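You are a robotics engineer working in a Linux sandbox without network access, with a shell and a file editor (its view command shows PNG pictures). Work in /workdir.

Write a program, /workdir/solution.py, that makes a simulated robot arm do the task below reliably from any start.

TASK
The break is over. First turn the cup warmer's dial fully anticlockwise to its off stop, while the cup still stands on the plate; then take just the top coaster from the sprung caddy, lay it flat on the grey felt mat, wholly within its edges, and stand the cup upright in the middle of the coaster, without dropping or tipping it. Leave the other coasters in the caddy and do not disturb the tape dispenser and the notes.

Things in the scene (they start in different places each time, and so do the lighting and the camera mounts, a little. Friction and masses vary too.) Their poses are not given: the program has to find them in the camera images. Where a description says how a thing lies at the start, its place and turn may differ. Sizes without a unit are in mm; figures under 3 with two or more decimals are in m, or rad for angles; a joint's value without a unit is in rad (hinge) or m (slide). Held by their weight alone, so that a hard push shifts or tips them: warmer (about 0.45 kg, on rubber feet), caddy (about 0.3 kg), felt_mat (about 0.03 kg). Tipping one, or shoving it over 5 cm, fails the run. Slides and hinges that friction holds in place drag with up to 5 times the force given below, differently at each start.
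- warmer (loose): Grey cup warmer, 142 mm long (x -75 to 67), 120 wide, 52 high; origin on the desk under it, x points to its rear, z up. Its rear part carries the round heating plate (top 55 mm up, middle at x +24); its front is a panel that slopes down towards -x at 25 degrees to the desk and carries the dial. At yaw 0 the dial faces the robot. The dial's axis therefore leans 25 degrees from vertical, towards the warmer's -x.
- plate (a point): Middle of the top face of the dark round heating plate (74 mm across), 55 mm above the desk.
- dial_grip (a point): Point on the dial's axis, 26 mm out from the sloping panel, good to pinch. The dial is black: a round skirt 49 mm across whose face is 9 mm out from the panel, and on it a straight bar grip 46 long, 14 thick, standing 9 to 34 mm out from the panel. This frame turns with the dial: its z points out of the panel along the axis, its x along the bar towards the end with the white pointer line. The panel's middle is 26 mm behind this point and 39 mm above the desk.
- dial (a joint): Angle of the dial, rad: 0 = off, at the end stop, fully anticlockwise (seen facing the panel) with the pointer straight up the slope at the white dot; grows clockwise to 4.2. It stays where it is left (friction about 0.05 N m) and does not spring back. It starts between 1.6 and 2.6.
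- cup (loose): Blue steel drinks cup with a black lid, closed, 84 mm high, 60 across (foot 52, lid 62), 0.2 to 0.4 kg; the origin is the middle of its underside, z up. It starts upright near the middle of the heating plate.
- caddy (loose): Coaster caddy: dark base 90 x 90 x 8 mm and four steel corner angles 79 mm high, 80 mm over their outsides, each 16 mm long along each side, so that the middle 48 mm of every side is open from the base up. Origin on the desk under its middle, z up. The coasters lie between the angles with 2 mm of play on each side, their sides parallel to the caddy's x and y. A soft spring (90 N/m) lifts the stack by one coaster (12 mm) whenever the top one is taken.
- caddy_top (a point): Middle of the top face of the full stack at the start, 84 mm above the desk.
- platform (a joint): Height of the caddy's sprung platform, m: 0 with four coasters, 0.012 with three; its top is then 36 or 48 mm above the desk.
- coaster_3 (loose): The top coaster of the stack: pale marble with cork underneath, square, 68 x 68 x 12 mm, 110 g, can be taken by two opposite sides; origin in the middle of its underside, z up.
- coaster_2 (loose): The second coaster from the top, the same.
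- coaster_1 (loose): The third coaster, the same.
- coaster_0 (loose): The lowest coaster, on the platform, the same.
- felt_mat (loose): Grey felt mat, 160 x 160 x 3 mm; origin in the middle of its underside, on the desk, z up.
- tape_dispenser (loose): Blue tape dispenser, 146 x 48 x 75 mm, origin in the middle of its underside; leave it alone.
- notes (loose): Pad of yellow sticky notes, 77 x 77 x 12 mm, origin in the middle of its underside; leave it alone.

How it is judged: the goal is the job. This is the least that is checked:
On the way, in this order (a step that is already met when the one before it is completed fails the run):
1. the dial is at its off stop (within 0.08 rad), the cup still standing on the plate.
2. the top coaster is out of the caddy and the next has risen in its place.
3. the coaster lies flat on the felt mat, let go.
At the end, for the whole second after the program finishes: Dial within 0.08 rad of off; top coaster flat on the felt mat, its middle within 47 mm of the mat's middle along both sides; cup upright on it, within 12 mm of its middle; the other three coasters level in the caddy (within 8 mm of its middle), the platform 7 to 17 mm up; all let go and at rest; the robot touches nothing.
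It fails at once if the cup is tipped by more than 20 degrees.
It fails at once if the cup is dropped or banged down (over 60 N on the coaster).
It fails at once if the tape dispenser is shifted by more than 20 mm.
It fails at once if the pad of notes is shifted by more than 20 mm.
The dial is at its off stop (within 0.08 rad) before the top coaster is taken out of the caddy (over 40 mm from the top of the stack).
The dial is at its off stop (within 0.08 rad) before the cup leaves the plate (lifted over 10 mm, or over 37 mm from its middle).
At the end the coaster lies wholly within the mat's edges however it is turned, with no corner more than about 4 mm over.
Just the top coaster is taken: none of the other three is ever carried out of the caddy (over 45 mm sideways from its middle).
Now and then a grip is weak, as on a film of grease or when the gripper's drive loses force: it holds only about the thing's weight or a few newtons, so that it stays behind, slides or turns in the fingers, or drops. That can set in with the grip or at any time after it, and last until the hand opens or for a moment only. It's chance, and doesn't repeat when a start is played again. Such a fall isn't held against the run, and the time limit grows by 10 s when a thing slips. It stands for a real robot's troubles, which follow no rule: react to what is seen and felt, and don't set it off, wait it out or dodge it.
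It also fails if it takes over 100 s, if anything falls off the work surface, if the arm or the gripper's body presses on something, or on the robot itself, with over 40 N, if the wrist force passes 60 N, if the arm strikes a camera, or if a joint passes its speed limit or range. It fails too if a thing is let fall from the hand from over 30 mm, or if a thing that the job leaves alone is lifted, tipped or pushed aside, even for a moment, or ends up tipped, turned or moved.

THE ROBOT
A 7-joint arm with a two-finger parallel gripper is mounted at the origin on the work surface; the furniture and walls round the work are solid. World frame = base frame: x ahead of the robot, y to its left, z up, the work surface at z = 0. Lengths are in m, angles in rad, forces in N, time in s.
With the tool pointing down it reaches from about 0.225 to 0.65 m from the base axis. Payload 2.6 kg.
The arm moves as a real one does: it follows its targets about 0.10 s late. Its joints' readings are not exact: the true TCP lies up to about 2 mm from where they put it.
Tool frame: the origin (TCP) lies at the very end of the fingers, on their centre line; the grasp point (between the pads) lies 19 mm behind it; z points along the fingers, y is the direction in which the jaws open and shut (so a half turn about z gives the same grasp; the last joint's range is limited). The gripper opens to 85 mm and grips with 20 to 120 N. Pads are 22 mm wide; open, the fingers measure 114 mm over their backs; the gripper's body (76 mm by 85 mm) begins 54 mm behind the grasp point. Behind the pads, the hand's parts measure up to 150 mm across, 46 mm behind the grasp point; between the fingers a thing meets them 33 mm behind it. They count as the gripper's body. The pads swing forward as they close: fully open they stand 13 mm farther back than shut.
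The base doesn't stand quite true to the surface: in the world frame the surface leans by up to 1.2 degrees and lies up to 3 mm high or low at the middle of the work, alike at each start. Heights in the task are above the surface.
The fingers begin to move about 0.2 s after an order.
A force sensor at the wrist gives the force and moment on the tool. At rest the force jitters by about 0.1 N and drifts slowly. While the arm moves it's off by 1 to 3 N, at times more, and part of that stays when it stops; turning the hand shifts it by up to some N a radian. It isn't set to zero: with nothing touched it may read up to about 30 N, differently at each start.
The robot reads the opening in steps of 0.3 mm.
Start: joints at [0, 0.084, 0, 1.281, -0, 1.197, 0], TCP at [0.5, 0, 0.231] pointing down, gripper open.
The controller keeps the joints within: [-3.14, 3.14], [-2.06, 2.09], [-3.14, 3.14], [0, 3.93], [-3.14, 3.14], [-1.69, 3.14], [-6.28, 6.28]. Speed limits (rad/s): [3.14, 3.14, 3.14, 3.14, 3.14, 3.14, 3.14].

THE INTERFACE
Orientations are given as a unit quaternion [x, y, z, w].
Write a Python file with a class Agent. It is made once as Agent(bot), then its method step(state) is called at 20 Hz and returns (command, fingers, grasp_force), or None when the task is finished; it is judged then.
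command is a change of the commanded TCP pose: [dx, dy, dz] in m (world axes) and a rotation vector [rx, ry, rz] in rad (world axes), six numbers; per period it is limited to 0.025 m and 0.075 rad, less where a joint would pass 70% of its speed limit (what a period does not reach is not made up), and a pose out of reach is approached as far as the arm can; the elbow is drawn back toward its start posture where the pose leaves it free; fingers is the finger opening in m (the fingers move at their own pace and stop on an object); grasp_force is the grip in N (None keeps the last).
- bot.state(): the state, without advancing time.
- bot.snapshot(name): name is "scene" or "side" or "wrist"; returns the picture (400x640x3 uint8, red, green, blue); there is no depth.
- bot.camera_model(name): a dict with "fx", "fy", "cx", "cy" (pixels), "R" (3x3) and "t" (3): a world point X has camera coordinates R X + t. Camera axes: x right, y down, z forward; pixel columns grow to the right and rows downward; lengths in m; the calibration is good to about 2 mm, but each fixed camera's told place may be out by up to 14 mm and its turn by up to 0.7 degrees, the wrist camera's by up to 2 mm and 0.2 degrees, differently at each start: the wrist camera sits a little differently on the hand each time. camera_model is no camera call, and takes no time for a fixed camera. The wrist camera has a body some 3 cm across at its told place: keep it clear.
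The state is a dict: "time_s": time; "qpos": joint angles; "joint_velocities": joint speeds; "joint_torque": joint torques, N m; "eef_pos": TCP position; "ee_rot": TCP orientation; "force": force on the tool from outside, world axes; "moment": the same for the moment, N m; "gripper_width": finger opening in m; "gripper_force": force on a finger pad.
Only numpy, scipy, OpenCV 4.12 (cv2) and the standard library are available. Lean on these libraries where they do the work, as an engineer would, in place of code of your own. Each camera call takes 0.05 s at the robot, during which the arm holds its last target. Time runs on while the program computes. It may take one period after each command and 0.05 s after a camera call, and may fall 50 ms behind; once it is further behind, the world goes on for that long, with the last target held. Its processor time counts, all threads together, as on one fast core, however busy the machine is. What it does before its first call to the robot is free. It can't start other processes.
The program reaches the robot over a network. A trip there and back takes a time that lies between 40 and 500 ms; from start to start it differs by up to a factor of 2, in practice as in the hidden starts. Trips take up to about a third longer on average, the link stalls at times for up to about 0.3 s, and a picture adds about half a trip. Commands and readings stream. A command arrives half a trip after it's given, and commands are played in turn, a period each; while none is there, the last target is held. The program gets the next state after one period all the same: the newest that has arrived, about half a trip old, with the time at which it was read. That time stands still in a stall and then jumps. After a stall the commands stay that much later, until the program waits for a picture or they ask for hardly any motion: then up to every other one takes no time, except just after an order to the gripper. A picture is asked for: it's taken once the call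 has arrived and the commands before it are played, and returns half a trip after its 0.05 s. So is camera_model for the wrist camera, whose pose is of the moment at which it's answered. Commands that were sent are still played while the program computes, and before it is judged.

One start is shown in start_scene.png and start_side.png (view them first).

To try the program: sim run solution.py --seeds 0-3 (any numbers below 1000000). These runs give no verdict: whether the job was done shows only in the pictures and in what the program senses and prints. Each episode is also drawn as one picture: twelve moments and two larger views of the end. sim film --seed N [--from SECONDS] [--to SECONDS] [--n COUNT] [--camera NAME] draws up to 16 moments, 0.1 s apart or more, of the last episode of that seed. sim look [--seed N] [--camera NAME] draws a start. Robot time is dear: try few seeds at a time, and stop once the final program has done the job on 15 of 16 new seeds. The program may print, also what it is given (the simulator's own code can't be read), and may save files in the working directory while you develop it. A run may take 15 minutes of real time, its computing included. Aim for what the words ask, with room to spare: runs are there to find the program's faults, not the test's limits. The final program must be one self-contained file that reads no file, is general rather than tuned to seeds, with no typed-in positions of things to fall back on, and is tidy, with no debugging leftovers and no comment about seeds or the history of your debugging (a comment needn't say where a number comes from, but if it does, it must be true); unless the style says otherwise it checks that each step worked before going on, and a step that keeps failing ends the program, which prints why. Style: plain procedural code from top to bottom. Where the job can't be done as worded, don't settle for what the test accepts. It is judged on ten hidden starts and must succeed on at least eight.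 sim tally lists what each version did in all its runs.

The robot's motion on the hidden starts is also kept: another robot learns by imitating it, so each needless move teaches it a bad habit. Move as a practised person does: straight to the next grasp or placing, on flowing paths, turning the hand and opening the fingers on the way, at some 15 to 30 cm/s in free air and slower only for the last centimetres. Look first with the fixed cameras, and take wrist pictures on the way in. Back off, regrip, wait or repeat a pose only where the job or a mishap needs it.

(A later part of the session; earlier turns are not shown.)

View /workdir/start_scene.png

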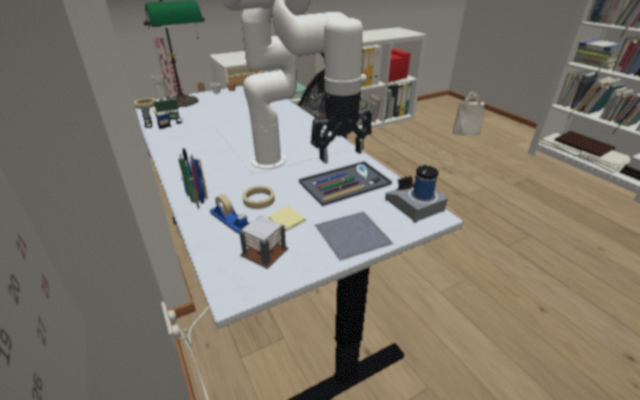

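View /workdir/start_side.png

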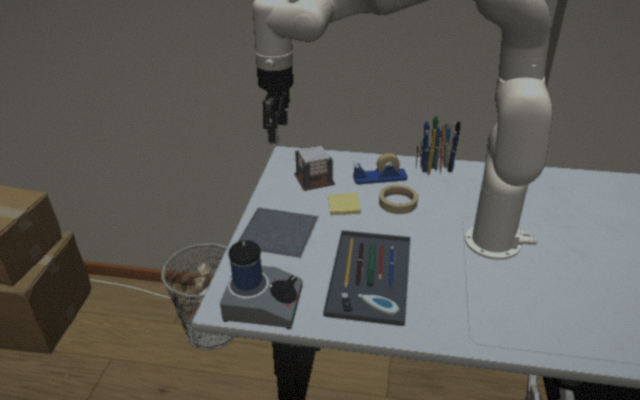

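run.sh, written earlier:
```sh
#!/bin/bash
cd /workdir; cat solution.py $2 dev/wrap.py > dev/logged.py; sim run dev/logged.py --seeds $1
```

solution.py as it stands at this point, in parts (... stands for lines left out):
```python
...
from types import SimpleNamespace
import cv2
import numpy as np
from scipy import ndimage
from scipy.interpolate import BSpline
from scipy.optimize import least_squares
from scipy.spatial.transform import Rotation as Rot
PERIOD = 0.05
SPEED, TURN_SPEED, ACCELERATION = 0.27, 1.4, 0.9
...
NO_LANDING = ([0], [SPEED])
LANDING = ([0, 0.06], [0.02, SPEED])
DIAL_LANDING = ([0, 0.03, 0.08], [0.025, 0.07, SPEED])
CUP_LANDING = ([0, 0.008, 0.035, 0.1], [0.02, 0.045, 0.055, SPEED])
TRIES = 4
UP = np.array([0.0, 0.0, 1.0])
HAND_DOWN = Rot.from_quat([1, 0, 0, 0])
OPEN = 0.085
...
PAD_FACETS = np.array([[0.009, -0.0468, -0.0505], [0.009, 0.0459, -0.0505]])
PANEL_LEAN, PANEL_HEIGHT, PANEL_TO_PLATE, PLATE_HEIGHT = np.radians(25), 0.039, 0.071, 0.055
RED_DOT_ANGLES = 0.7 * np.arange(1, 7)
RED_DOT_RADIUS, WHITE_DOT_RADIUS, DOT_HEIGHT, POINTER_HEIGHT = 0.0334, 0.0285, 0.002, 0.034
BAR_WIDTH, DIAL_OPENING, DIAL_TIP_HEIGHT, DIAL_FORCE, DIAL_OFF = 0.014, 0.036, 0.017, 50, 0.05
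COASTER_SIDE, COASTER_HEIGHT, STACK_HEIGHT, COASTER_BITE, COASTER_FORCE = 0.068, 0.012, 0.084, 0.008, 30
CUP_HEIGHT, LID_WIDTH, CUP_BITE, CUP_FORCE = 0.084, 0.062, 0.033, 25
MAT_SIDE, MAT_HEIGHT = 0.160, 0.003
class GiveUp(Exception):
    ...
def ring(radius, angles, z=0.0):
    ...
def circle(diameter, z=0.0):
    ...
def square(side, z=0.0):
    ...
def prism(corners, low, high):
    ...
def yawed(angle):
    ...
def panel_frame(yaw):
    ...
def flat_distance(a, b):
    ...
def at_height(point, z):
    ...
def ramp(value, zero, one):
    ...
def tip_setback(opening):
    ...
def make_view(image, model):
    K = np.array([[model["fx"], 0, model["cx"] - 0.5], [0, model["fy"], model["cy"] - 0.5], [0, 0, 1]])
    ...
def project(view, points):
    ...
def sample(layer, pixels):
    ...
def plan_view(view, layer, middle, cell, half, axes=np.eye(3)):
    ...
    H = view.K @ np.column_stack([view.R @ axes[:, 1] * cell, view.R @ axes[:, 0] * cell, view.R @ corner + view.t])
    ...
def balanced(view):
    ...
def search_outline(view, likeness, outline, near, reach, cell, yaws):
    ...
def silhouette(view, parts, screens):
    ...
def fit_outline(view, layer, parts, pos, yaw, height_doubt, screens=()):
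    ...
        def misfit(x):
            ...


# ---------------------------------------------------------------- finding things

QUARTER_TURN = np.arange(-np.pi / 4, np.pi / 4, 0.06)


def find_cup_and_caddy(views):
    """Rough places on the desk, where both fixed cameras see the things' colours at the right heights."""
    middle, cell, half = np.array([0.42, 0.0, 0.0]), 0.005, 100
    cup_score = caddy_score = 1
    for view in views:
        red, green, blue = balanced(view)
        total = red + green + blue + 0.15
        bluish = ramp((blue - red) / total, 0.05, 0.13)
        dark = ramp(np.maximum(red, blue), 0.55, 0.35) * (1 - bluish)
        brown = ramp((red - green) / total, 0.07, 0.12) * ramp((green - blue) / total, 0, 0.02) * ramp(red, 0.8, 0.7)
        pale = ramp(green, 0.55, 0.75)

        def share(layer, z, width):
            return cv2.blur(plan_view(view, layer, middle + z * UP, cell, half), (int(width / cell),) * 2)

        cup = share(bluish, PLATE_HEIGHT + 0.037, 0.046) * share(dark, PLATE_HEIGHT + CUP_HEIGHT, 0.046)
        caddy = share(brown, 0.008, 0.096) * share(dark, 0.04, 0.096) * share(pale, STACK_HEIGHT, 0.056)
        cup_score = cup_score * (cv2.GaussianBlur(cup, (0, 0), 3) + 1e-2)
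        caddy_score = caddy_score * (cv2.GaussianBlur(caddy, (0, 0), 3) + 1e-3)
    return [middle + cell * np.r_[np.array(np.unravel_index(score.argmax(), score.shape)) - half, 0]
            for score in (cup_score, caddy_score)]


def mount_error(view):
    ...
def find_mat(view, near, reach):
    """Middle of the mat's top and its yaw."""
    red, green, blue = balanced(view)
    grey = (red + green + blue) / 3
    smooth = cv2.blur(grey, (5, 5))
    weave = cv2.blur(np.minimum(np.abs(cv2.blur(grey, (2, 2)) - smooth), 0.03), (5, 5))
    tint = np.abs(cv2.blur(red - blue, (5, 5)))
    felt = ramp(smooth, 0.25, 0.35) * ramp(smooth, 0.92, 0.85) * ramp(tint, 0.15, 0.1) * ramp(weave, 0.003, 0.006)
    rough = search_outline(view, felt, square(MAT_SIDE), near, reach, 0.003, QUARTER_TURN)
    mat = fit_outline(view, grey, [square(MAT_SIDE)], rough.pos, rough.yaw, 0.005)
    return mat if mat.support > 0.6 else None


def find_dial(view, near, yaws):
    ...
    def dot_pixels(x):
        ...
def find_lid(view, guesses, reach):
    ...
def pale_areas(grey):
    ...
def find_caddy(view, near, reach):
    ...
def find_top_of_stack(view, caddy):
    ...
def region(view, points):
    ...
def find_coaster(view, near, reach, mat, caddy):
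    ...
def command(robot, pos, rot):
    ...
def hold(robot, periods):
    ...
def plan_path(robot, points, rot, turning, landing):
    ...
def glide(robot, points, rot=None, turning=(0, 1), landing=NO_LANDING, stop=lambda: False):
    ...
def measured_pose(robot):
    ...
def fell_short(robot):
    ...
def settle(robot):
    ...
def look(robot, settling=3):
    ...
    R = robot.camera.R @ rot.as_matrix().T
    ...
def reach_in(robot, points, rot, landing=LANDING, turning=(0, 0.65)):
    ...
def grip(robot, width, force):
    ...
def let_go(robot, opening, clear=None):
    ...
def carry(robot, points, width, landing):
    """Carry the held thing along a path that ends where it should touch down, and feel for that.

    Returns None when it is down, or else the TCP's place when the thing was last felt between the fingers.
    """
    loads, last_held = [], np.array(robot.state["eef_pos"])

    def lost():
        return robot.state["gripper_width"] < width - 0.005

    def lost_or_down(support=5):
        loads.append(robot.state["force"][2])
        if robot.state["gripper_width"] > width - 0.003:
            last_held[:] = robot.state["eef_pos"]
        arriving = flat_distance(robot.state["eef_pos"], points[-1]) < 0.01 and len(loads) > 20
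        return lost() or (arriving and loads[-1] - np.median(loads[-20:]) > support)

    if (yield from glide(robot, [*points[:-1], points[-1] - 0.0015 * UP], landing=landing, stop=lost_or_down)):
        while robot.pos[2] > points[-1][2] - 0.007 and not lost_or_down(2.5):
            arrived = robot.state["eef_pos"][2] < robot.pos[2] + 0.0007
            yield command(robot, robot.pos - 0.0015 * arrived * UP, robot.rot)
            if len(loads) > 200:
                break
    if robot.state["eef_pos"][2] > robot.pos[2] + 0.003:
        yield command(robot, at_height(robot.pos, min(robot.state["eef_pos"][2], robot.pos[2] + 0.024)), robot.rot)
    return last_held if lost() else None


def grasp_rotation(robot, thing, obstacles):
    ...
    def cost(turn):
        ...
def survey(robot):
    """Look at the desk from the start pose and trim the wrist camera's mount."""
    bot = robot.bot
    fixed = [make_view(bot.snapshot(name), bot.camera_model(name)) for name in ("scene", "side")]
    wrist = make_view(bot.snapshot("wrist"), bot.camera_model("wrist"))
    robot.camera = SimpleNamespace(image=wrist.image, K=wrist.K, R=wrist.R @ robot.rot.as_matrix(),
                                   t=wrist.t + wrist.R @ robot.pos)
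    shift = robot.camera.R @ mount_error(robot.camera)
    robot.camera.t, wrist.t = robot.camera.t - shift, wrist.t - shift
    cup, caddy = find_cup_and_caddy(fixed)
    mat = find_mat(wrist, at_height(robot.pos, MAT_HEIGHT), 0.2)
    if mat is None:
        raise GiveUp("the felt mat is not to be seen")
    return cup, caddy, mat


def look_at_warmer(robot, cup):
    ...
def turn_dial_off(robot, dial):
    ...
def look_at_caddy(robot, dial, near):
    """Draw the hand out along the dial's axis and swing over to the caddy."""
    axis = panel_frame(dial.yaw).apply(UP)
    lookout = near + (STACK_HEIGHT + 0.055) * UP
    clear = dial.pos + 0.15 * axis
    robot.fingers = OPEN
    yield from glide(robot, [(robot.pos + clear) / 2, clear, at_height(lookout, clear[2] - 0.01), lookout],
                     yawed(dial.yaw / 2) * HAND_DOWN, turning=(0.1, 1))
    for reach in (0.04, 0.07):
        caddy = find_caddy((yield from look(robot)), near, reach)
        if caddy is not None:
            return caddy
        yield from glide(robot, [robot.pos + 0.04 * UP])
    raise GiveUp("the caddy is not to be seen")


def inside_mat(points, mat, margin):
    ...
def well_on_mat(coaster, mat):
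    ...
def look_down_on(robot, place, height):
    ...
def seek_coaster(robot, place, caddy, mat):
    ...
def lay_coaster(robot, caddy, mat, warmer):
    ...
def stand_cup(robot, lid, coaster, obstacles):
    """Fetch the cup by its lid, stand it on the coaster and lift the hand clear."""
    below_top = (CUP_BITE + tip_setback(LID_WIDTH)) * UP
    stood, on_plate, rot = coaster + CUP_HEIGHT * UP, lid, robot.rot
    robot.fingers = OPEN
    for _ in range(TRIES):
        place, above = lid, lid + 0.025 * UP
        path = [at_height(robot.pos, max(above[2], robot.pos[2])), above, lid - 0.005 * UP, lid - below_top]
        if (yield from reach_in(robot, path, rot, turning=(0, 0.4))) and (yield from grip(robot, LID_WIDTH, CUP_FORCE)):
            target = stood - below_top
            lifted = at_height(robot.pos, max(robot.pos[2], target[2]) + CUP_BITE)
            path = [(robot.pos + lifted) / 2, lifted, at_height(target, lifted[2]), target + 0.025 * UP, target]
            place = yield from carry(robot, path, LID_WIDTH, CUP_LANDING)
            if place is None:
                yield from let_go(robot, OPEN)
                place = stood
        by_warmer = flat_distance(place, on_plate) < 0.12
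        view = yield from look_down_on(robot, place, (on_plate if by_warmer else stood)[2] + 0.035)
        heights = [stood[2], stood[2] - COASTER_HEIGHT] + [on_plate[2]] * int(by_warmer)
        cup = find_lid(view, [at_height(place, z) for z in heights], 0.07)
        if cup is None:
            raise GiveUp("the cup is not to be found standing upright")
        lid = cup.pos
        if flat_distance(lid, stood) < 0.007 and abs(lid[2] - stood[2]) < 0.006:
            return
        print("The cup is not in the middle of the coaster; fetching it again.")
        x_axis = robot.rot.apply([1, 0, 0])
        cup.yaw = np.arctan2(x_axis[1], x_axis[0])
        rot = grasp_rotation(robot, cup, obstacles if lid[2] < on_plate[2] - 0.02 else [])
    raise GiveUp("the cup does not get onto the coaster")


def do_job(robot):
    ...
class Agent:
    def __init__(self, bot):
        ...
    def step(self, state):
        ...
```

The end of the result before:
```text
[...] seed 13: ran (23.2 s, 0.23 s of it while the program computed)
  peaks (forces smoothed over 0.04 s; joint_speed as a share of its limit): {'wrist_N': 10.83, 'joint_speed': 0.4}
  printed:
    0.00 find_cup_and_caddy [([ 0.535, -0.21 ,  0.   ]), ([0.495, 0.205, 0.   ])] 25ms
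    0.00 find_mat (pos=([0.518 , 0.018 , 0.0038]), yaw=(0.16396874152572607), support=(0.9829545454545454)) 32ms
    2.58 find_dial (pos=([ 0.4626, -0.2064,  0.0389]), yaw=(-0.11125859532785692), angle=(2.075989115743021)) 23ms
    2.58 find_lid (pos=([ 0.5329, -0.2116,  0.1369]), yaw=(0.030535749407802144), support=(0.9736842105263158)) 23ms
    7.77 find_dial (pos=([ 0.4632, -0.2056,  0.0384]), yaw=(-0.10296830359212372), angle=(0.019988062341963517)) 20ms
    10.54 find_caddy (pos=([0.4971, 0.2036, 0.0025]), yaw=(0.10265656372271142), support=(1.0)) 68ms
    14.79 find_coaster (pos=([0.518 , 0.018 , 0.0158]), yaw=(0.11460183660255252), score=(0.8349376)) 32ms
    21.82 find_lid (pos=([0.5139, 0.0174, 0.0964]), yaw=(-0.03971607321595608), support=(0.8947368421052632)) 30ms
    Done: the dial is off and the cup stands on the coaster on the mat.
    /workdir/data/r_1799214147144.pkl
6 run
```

```bash
cd /workdir; cat > dev/t8.py <<'E'
import sys;sys.path.insert(0,'.')
from solution import *
import pickle,glob,time
np.set_printoptions(precision=3,suppress=True,linewidth=200)
ims=[];ims2=[]
for f in sorted(glob.glob('data/r_*'))[2:]:
    L=pickle.load(open(f,'rb'));C={}
    for c in L['calls']: C.setdefault(c[0],[]).append(c)
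    cup,cad=find_cup_and_caddy(*C['find_cup_and_caddy'][0][1]);true=C['find_caddy'][0][2].pos
    S=L['steps'];mz=[Rot.from_quat(s[0]['ee_rot']).inv().apply(s[0]['moment'])[2] for s in S];n=[s[4] for s in S]
    i=n.index('turn_dial_off/let_go/hold')
    F=np.array([s[0]['force'] for s in S])-S[0][0]['force']
    print(f[-8:],(cup-C['find_lid'][0][2].pos)[:2],(cad-true)[:2],'Mz',np.array(mz[i-10:i+10:2])-mz[i+16],'settle',sum('settle' in x for x in n),sum('settle/glide' in x for x in n),[F[[k for k,x in enumerate(n) if x.startswith(p)],2].max().round(1) for p in('turn','lay_coaster/let','stand_cup/let')])
    for v in C['find_cup_and_caddy'][0][1][0]:
        c=project(v,true+[0,0,.04]).astype(int);ims.append(cv2.resize(v.image[c[1]-50:c[1]+50,c[0]-50:c[0]+50],None,fx=3,fy=3))
    ims2.append(np.hstack([C['find_dial'][1][1][0].image,C['find_coaster'][0][1][0].image,C['find_lid'][-1][1][0].image]))
cv2.imwrite('pics/a.png',np.vstack([np.hstack(ims[0::2]),np.hstack(ims[1::2])])[:,:,::-1])
cv2.imwrite('pics/b.png',np.vstack(ims2[:4])[:,:,::-1])
E
python3 dev/t8.py
```

View /workdir/pics/a.png

View /workdir/pics/b.png

```text
7194.pkl [ 0.007 -0.022] [ 0.011 -0.009] Mz [ 0.088  0.084  0.077  0.079  0.077  0.065  0.057  0.172  0.261 -0.   ] settle 4 0 [np.float64(6.5), np.float64(12.3), np.float64(11.5)]
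8079.pkl [0.008 0.   ] [0.021 0.014] Mz [0.302 0.304 0.286 0.277 0.262 0.231 0.206 0.171 0.148 0.272] settle 7 0 [np.float64(2.8), np.float64(13.3), np.float64(11.8)]
9277.pkl [ 0.009 -0.019] [0.021 0.003] Mz [0.276 0.269 0.259 0.257 0.251 0.242 0.223 0.211 0.21  0.285] settle 7 0 [np.float64(2.5), np.float64(12.1), np.float64(13.3)]
0233.pkl [ 0.012 -0.013] [0.003 0.043] Mz [ 0.07   0.066  0.062  0.068  0.068  0.068  0.071  0.293  0.266 -0.011] settle 3 0 [np.float64(1.5), np.float64(16.5), np.float64(3.0)]
6433.pkl [ 0.018 -0.003] [ 0.014 -0.001] Mz [-0.012  0.002  0.01   0.031  0.043  0.071  0.097  0.109  0.269  0.284] settle 6 0 [np.float64(2.7), np.float64(15.9), np.float64(11.2)]
7144.pkl [0.002 0.002] [-0.002  0.001] Mz [0.035 0.071 0.088 0.108 0.102 0.112 0.122 0.337 0.334 0.34 ] settle 3 0 [np.float64(4.0), np.float64(15.3), np.float64(11.7)]
```

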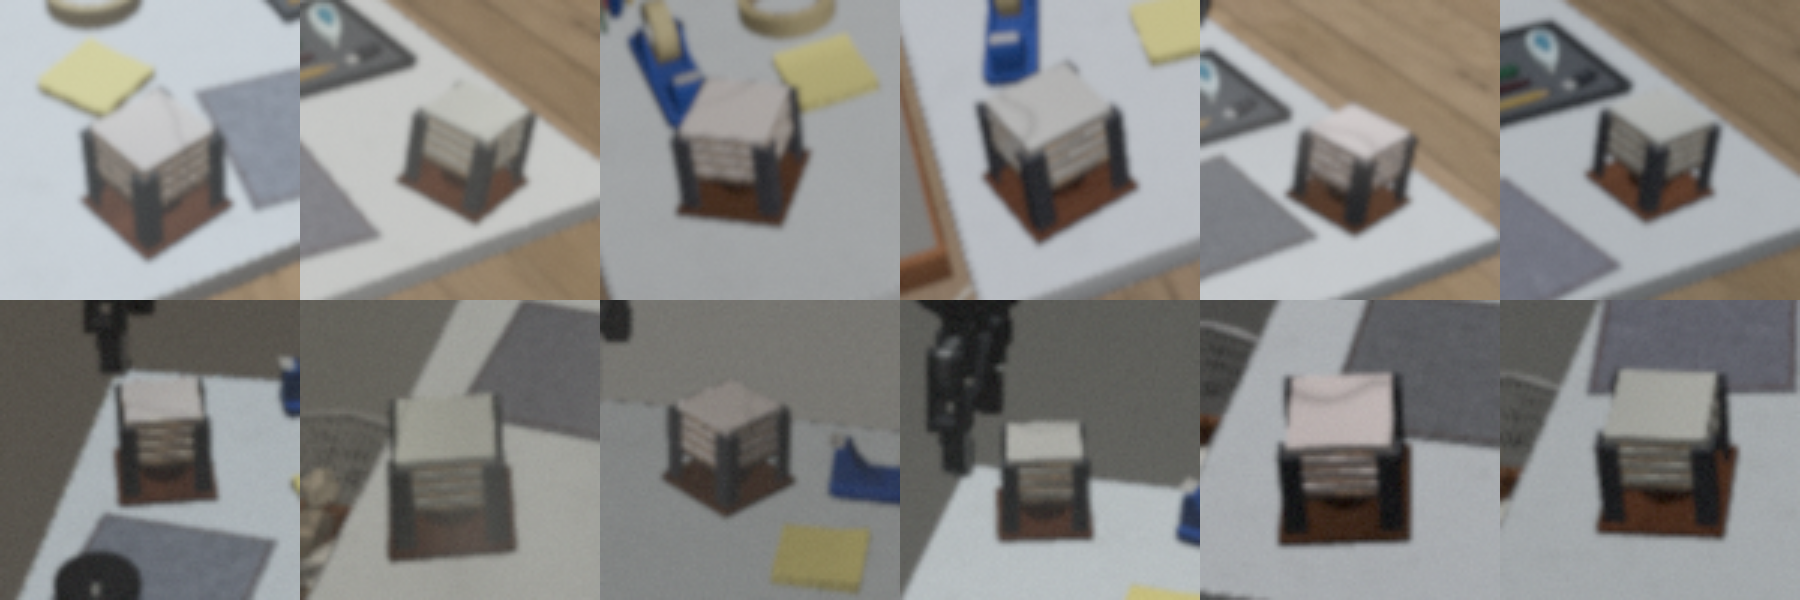

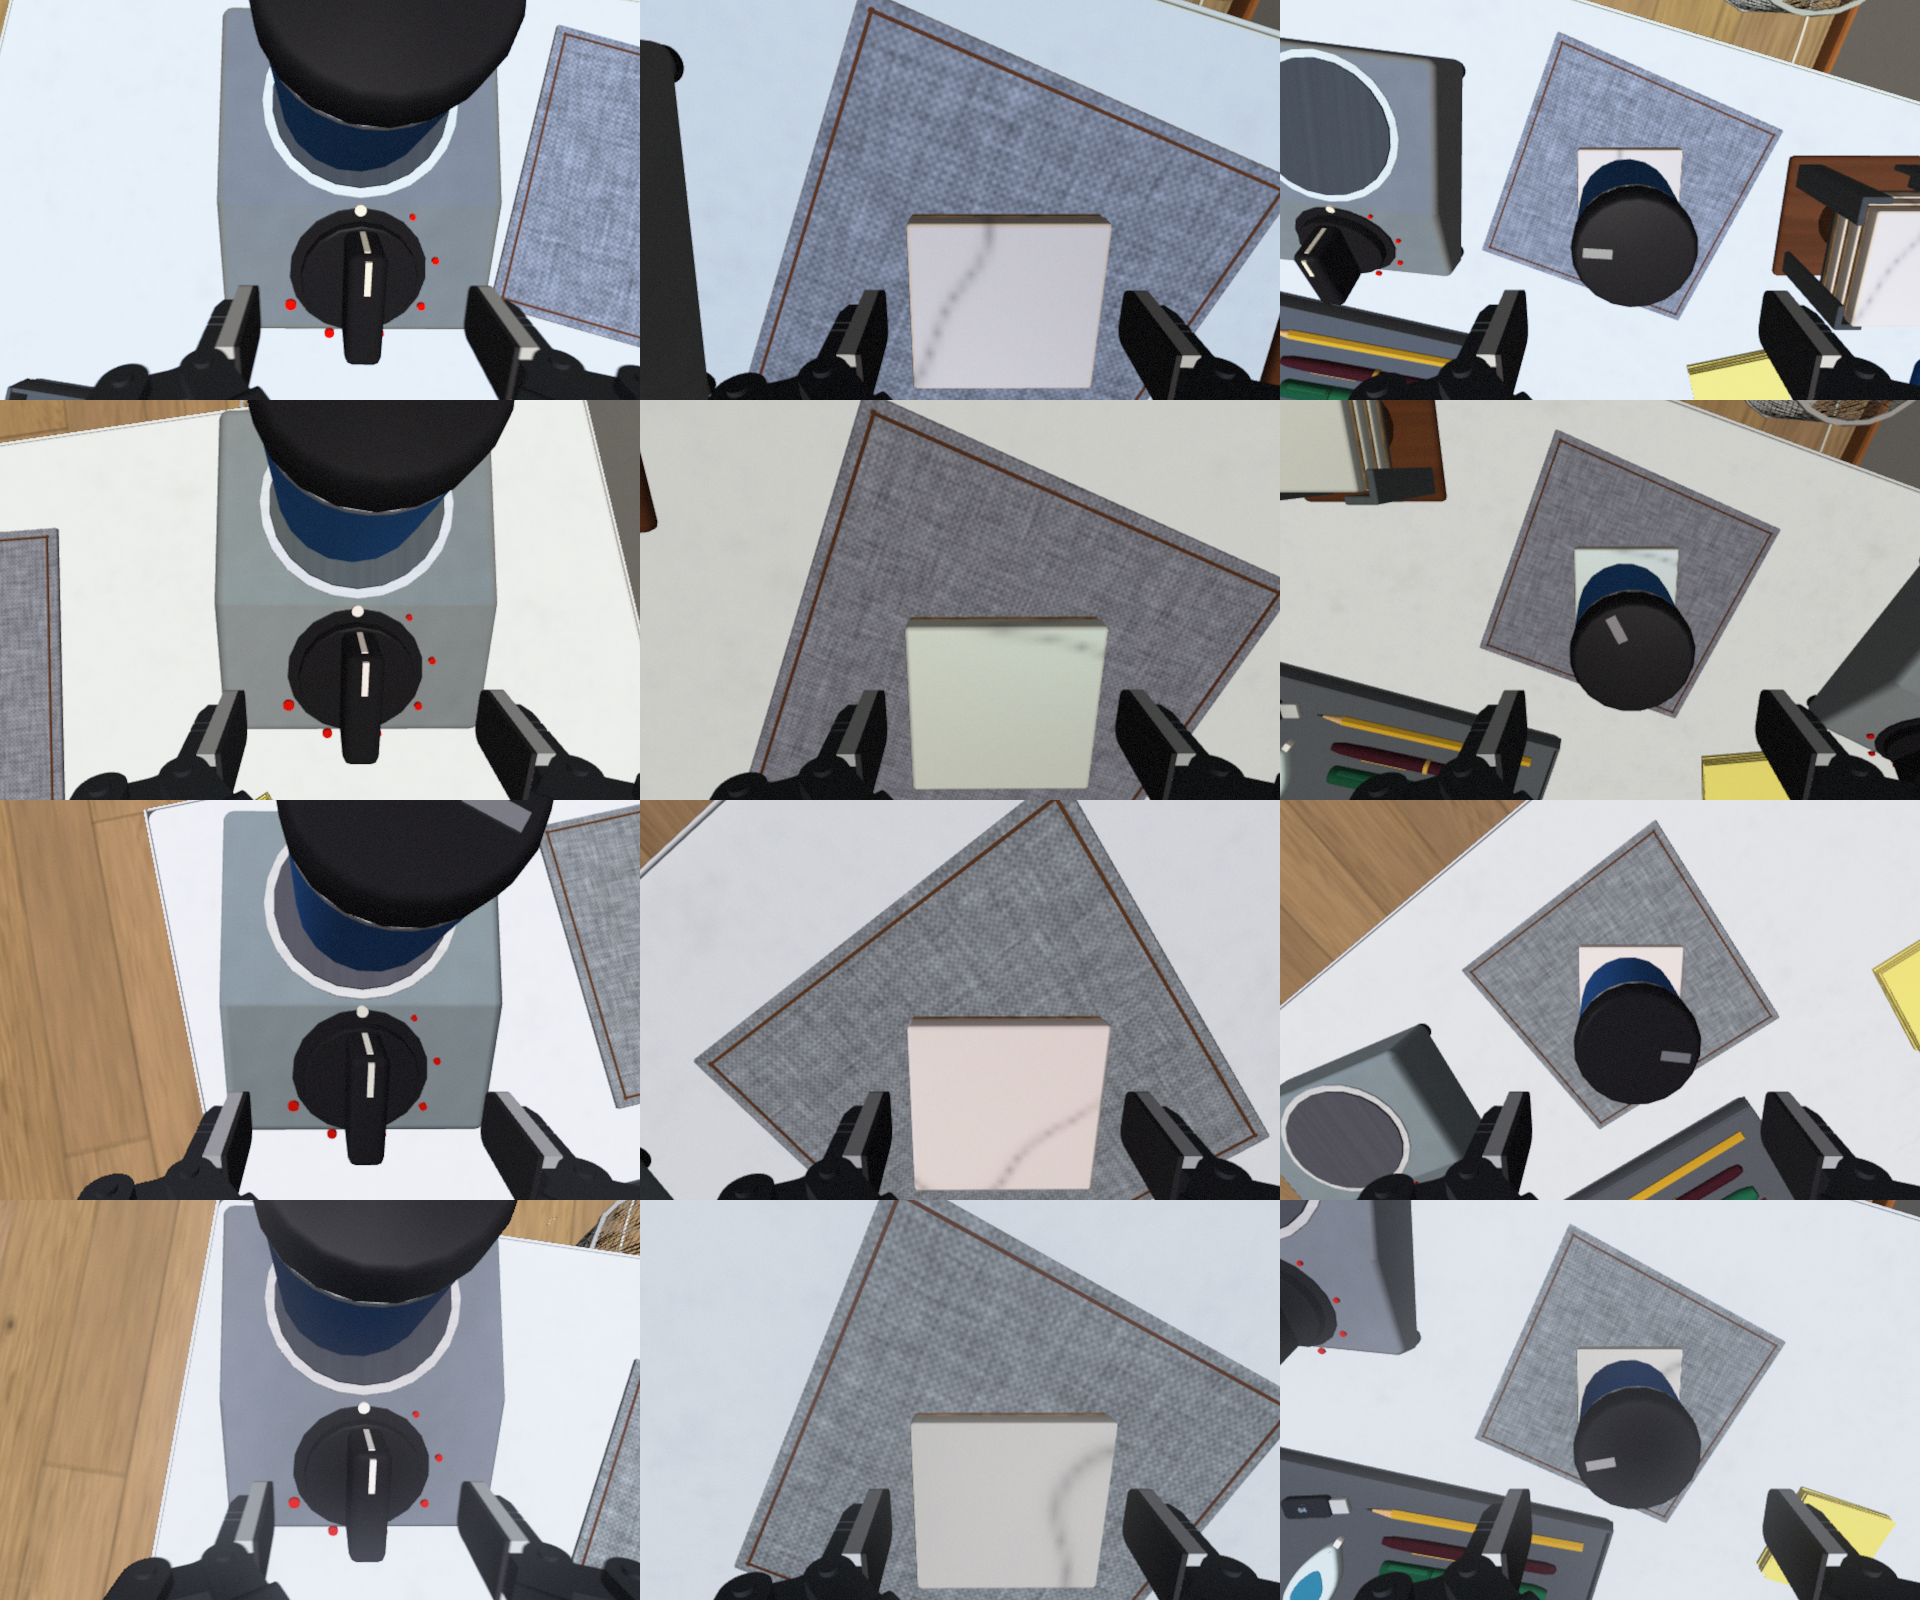

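```bash
cd /workdir; python3 - <<'E'
s=open('solution.py').read()
s=s.replace('''    cup, caddy = find_cup_and_caddy(fixed)
    mat = find_mat(wrist, at_height(robot.pos, MAT_HEIGHT), 0.2)
    if mat is None:
        raise GiveUp("the felt mat is not to be seen")
    return cup, caddy, mat
''','''    mat = find_mat(wrist, at_height(robot.pos, MAT_HEIGHT), 0.2)
    if mat is None:
        raise GiveUp("the felt mat is not to be seen")
    return *find_cup_and_caddy(fixed, mat), mat
''')
s=s.replace('''def find_cup_and_caddy(views):''','''def find_cup_and_caddy(views, mat):''')
s=s.replace('''        red, green, blue = balanced(view)
        total =''','''        red, green, blue = balanced(view)
        # Most of the camera's mounting error shows as a shift of the mat.
        felt = ramp(green, 0.92, 0.8) * ramp(green, 0.25, 0.4)
        shift = search_outline(view, felt, square(MAT_SIDE), mat.pos, 0.05, 0.003, [mat.yaw]).pos - mat.pos
        total =''').replace("plan_view(view, layer, middle + z * UP, cell, half)","plan_view(view, layer, middle + shift + z * UP, cell, half)")
s=s.replace("for reach in (0.04, 0.07):","for reach in (0.045, 0.08):")
s=s.replace("points[-1] - 0.0015 * UP], landing","points[-1] - 0.0005 * UP], landing")
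s=s.replace("< 0.007 and abs(lid[2] - stood[2]) < 0.006","< 0.008 and abs(lid[2] - stood[2]) < 0.009")
open('solution.py','w').write(s)
E
cat > dev/t9.py <<'E'
import sys;sys.path.insert(0,'.')
from solution import *
import pickle,glob,time
np.set_printoptions(precision=3,suppress=True,linewidth=200)
for f in sorted(glob.glob('data/r_*')):
    L=pickle.load(open(f,'rb'));C={}
    for c in L['calls']: C.setdefault(c[0],[]).append(c)
    mat=C['find_mat'][0][2]
    cup,cad=find_cup_and_caddy(C['find_cup_and_caddy'][0][1][0],mat);true=C['find_caddy'][0][2].pos
    v=C['find_caddy'][0][1][0];e=[]
    for d in([.03,.03],[-.03,.03],[.03,-.03],[-.03,-.03]):
        r=find_caddy(v,np.r_[true[:2]+d,0],.045);e.append(np.nan if r is None else np.linalg.norm(r.pos-true)*1e3)
    r=find_caddy(v,np.r_[true[:2],0],.08);e.append(np.nan if r is None else np.linalg.norm(r.pos-true)*1e3)
    top=search_outline(v,pale_areas(sum(balanced(v))/3),square(.068),true+.084*UP,.01,.001,QUARTER_TURN)
    print(f[-8:],(cup-C['find_lid'][0][2].pos)[:2],(cad-true)[:2],np.array(e),top.score,(top.pos-true)[:2])
E
python3 dev/t9.py
mk(){ cat > dev/h_$1.py <<E

_n=[0];_p0=[None]
def _hook(robot,r,name):
    if name.startswith('$2/carry') and _n[0]<$4:
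        if _p0[0] is None:_p0[0]=robot.pos.copy()
        if _n[0] or $3:
            _n[0]+=1;return r[0],$5,r[2]
    return r
E
}
mk a lay_coaster "True" 9 0.072
mk b lay_coaster "flat_distance(robot.pos,_p0[0])>0.04" 3 0.072
mk c stand_cup "True" 10 0.067
mk d stand_cup "flat_distance(robot.pos,_p0[0])>0.10" 4 0.067
for x in "a 14" "b 15" "c 16" "d 17"; do set -- $x; dev/run.sh $2 dev/h_$1.py | grep -v -e mount_error; done
```

```text
3502.pkl [ 0.002 -0.01 ] [0.006 0.007] [0.058 0.058 0.058 0.058 0.058] 0.58321977 [0. 0.]
4801.pkl [ 0.004 -0.017] [-0.004  0.003] [0.055 0.055 0.055 0.055 0.055] 0.53957534 [ 0.    -0.001]
7194.pkl [ 0.002 -0.012] [0.006 0.006] [0.024 0.024 0.024 0.024 0.024] 0.51090765 [0.    0.001]
8079.pkl [ 0.008 -0.015] [ 0.021 -0.006] [0.016 0.016 0.016 0.016 0.016] 0.47439337 [0. 0.]
9277.pkl [-0.001 -0.009] [0.011 0.008] [0.031 0.031 0.031 0.031 0.031] 0.46360445 [0.004 0.005]
0233.pkl [ 0.017 -0.023] [0.008 0.013] [0.066 0.066 0.066 0.066 0.066] 0.60047317 [0.001 0.   ]
6433.pkl [0.008 0.002] [-0.001 -0.001] [0.129 0.129 0.129 0.129 0.129] 0.49407315 [0. 0.]
7144.pkl [ 0.007 -0.003] [0.003 0.001] [0.026 0.026 0.026 0.026 0.026] 0.45713353 [0. 0.]
seed 14: stopped at 11.57 s: the program stopped with an error, or used up its computing time (11.57 s, 0.11 s of it while the program computed)
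  peaks (forces smoothed over 0.04 s; joint_speed as a share of its limit): {'wrist_N': 4.1, 'joint_speed': 0.66}
  printed:
    Traceback (most recent call last):
      File "/workdir/dev/logged.py", line 762, in step
        r=_hook(s.robot,r,'/'.join(n[1:])) if '_hook' in globals() else r
          ~~~~~^^^^^^^^^^^^^^^^^^^^^^^^^^^
      File "/workdir/dev/logged.py", line 735, in _hook
        if name.startswith('lay_coaster/carry') and _n[0]<9:
                                                    ^^^^^^^
    TypeError: '<' not supported between instances of 'str' and 'int'
    0.00 find_mat (pos=([0.4416, 0.0238, 0.0034]), yaw=(-0.21104861248842174), support=(1.0)) 29ms
    0.00 find_cup_and_caddy [([0.535, 0.21 , 0.   ]), ([ 0.52 , -0.145,  0.   ])] 20ms
    2.84 find_dial (pos=([0.4691, 0.1998, 0.0438]), yaw=(0.18709622163269665), angle=(1.8136982715800682)) 19ms
    2.84 find_lid (pos=([0.5394, 0.212 , 0.1432]), yaw=(0.06415343920109065), support=(0.948051948051948)) 19ms
    7.49 find_dial (pos=([0.4698, 0.2   , 0.0422]), yaw=(0.1965538187671718), angle=(0.014109508544587989)) 16ms
    10.11 find_caddy (pos=([ 0.5151, -0.1464, -0.001 ]), yaw=(0.033929159169599425), support=(0.9797979797979798)) 58ms
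seed 14 drawn, picture: /workdir/pics/film_19_14.png
1 run
seed 15: stopped at 12.49 s: the program stopped with an error, or used up its computing time (12.49 s, 0.12 s of it while the program computed)
  peaks (forces smoothed over 0.04 s; joint_speed as a share of its limit): {'wrist_N': 3.3, 'joint_speed': 0.58}
  printed:
    Traceback (most recent call last):
      File "/workdir/dev/logged.py", line 762, in step
        r=_hook(s.robot,r,'/'.join(n[1:])) if '_hook' in globals() else r
          ~~~~~^^^^^^^^^^^^^^^^^^^^^^^^^^^
      File "/workdir/dev/logged.py", line 735, in _hook
        if name.startswith('lay_coaster/carry') and _n[0]<3:
                                                    ^^^^^^^
    TypeError: '<' not supported between instances of 'str' and 'int'
    0.00 find_mat (pos=([0.4616, 0.0687, 0.0039]), yaw=(0.1792285346703268), support=(1.0)) 29ms
    0.00 find_cup_and_caddy [([0.525, 0.24 , 0.   ]), ([ 0.525, -0.13 ,  0.   ])] 19ms
    2.63 find_dial (pos=([0.4563, 0.2595, 0.0443]), yaw=(-0.2241871704505611), angle=(2.038131481677841)) 18ms
    2.63 find_lid (pos=([0.5269, 0.2389, 0.143 ]), yaw=(0.025529003413361725), support=(0.9615384615384616)) 17ms
    8.10 find_dial (pos=([0.4576, 0.2601, 0.0432]), yaw=(-0.2100818462643192), angle=(0.023965404904402972)) 19ms
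    10.94 find_caddy (pos=([ 0.5184, -0.1367, -0.0011]), yaw=(0.15886830788080086), support=(0.9878048780487805)) 55ms
seed 15 drawn, picture: /workdir/pics/film_20_15.png
1 run
seed 16: stopped at 17.96 s: the program stopped with an error, or used up its computing time (17.96 s, 0.12 s of it while the program computed)
  peaks (forces smoothed over 0.04 s; joint_speed as a share of its limit): {'wrist_N': 8.04, 'joint_speed': 0.42}
  printed:
    Traceback (most recent call last):
      File "/workdir/dev/logged.py", line 762, in step
        r=_hook(s.robot,r,'/'.join(n[1:])) if '_hook' in globals() else r
          ~~~~~^^^^^^^^^^^^^^^^^^^^^^^^^^^
      File "/workdir/dev/logged.py", line 735, in _hook
        if name.startswith('stand_cup/carry') and _n[0]<10:
                                                  ^^^^^^^^
    TypeError: '<' not supported between instances of 'str' and 'int'
    0.00 find_mat (pos=([0.4834, 0.0363, 0.0036]), yaw=(0.10457382558803695), support=(1.0)) 33ms
    0.00 find_cup_and_caddy [([ 0.51, -0.29,  0.  ]), ([0.515, 0.225, 0.   ])] 20ms
    2.97 find_dial (pos=([ 0.4275, -0.2833,  0.0379]), yaw=(-0.06695350353159592), angle=(1.6788359425136328)) 20ms
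    2.97 find_lid (pos=([ 0.5002, -0.2845,  0.1355]), yaw=(-0.006847207435430691), support=(0.9736842105263158)) 18ms
    7.48 find_dial (pos=([ 0.428 , -0.2826,  0.0374]), yaw=(-0.06012479471568999), angle=(0.016026206693193074)) 13ms
    10.80 find_caddy (pos=([0.5171, 0.2246, 0.003 ]), yaw=(-0.1260724565177315), support=(0.97)) 57ms
    14.91 find_coaster (pos=([0.4834, 0.0378, 0.0156]), yaw=(-0.1253981633974477), score=(0.8669803)) 29ms
seed 16 drawn, picture: /workdir/pics/film_21_16.png
1 run
seed 17: stopped at 17.68 s: the program stopped with an error, or used up its computing time (17.68 s, 0.13 s of it while the program computed)
  peaks (forces smoothed over 0.04 s; joint_speed as a share of its limit): {'wrist_N': 8.21, 'joint_speed': 0.7}
  printed:
    Traceback (most recent call last):
      File "/workdir/dev/logged.py", line 762, in step
        r=_hook(s.robot,r,'/'.join(n[1:])) if '_hook' in globals() else r
          ~~~~~^^^^^^^^^^^^^^^^^^^^^^^^^^^
      File "/workdir/dev/logged.py", line 735, in _hook
        if name.startswith('stand_cup/carry') and _n[0]<4:
                                                  ^^^^^^^
    TypeError: '<' not supported between instances of 'str' and 'int'
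    0.00 find_mat (pos=([ 0.5087, -0.0971,  0.0032]), yaw=(0.05619857114613515), support=(1.0)) 40ms
    0.00 find_cup_and_caddy [([0.52 , 0.105, 0.   ]), ([ 0.455, -0.26 ,  0.   ])] 23ms
    2.63 find_dial (pos=([0.4469, 0.1065, 0.0419]), yaw=(-0.06155408259614962), angle=(2.1625699261177016)) 19ms
    2.63 find_lid (pos=([0.5213, 0.1043, 0.1406]), yaw=(0.015295020025876994), support=(0.9487179487179487)) 21ms
    8.07 find_dial (pos=([0.4475, 0.1066, 0.0411]), yaw=(-0.0533549808550267), angle=(0.015313129965444825)) 17ms
    10.75 find_caddy (pos=([ 0.4485, -0.2673, -0.003 ]), yaw=(0.3329849571287899), support=(0.9761904761904762)) 65ms
    14.97 find_coaster (pos=([ 0.5102, -0.0956,  0.0152]), yaw=(0.2946018366025527), score=(0.8006158)) 30ms
seed 17 drawn, picture: /workdir/pics/film_22_17.png
1 run
```

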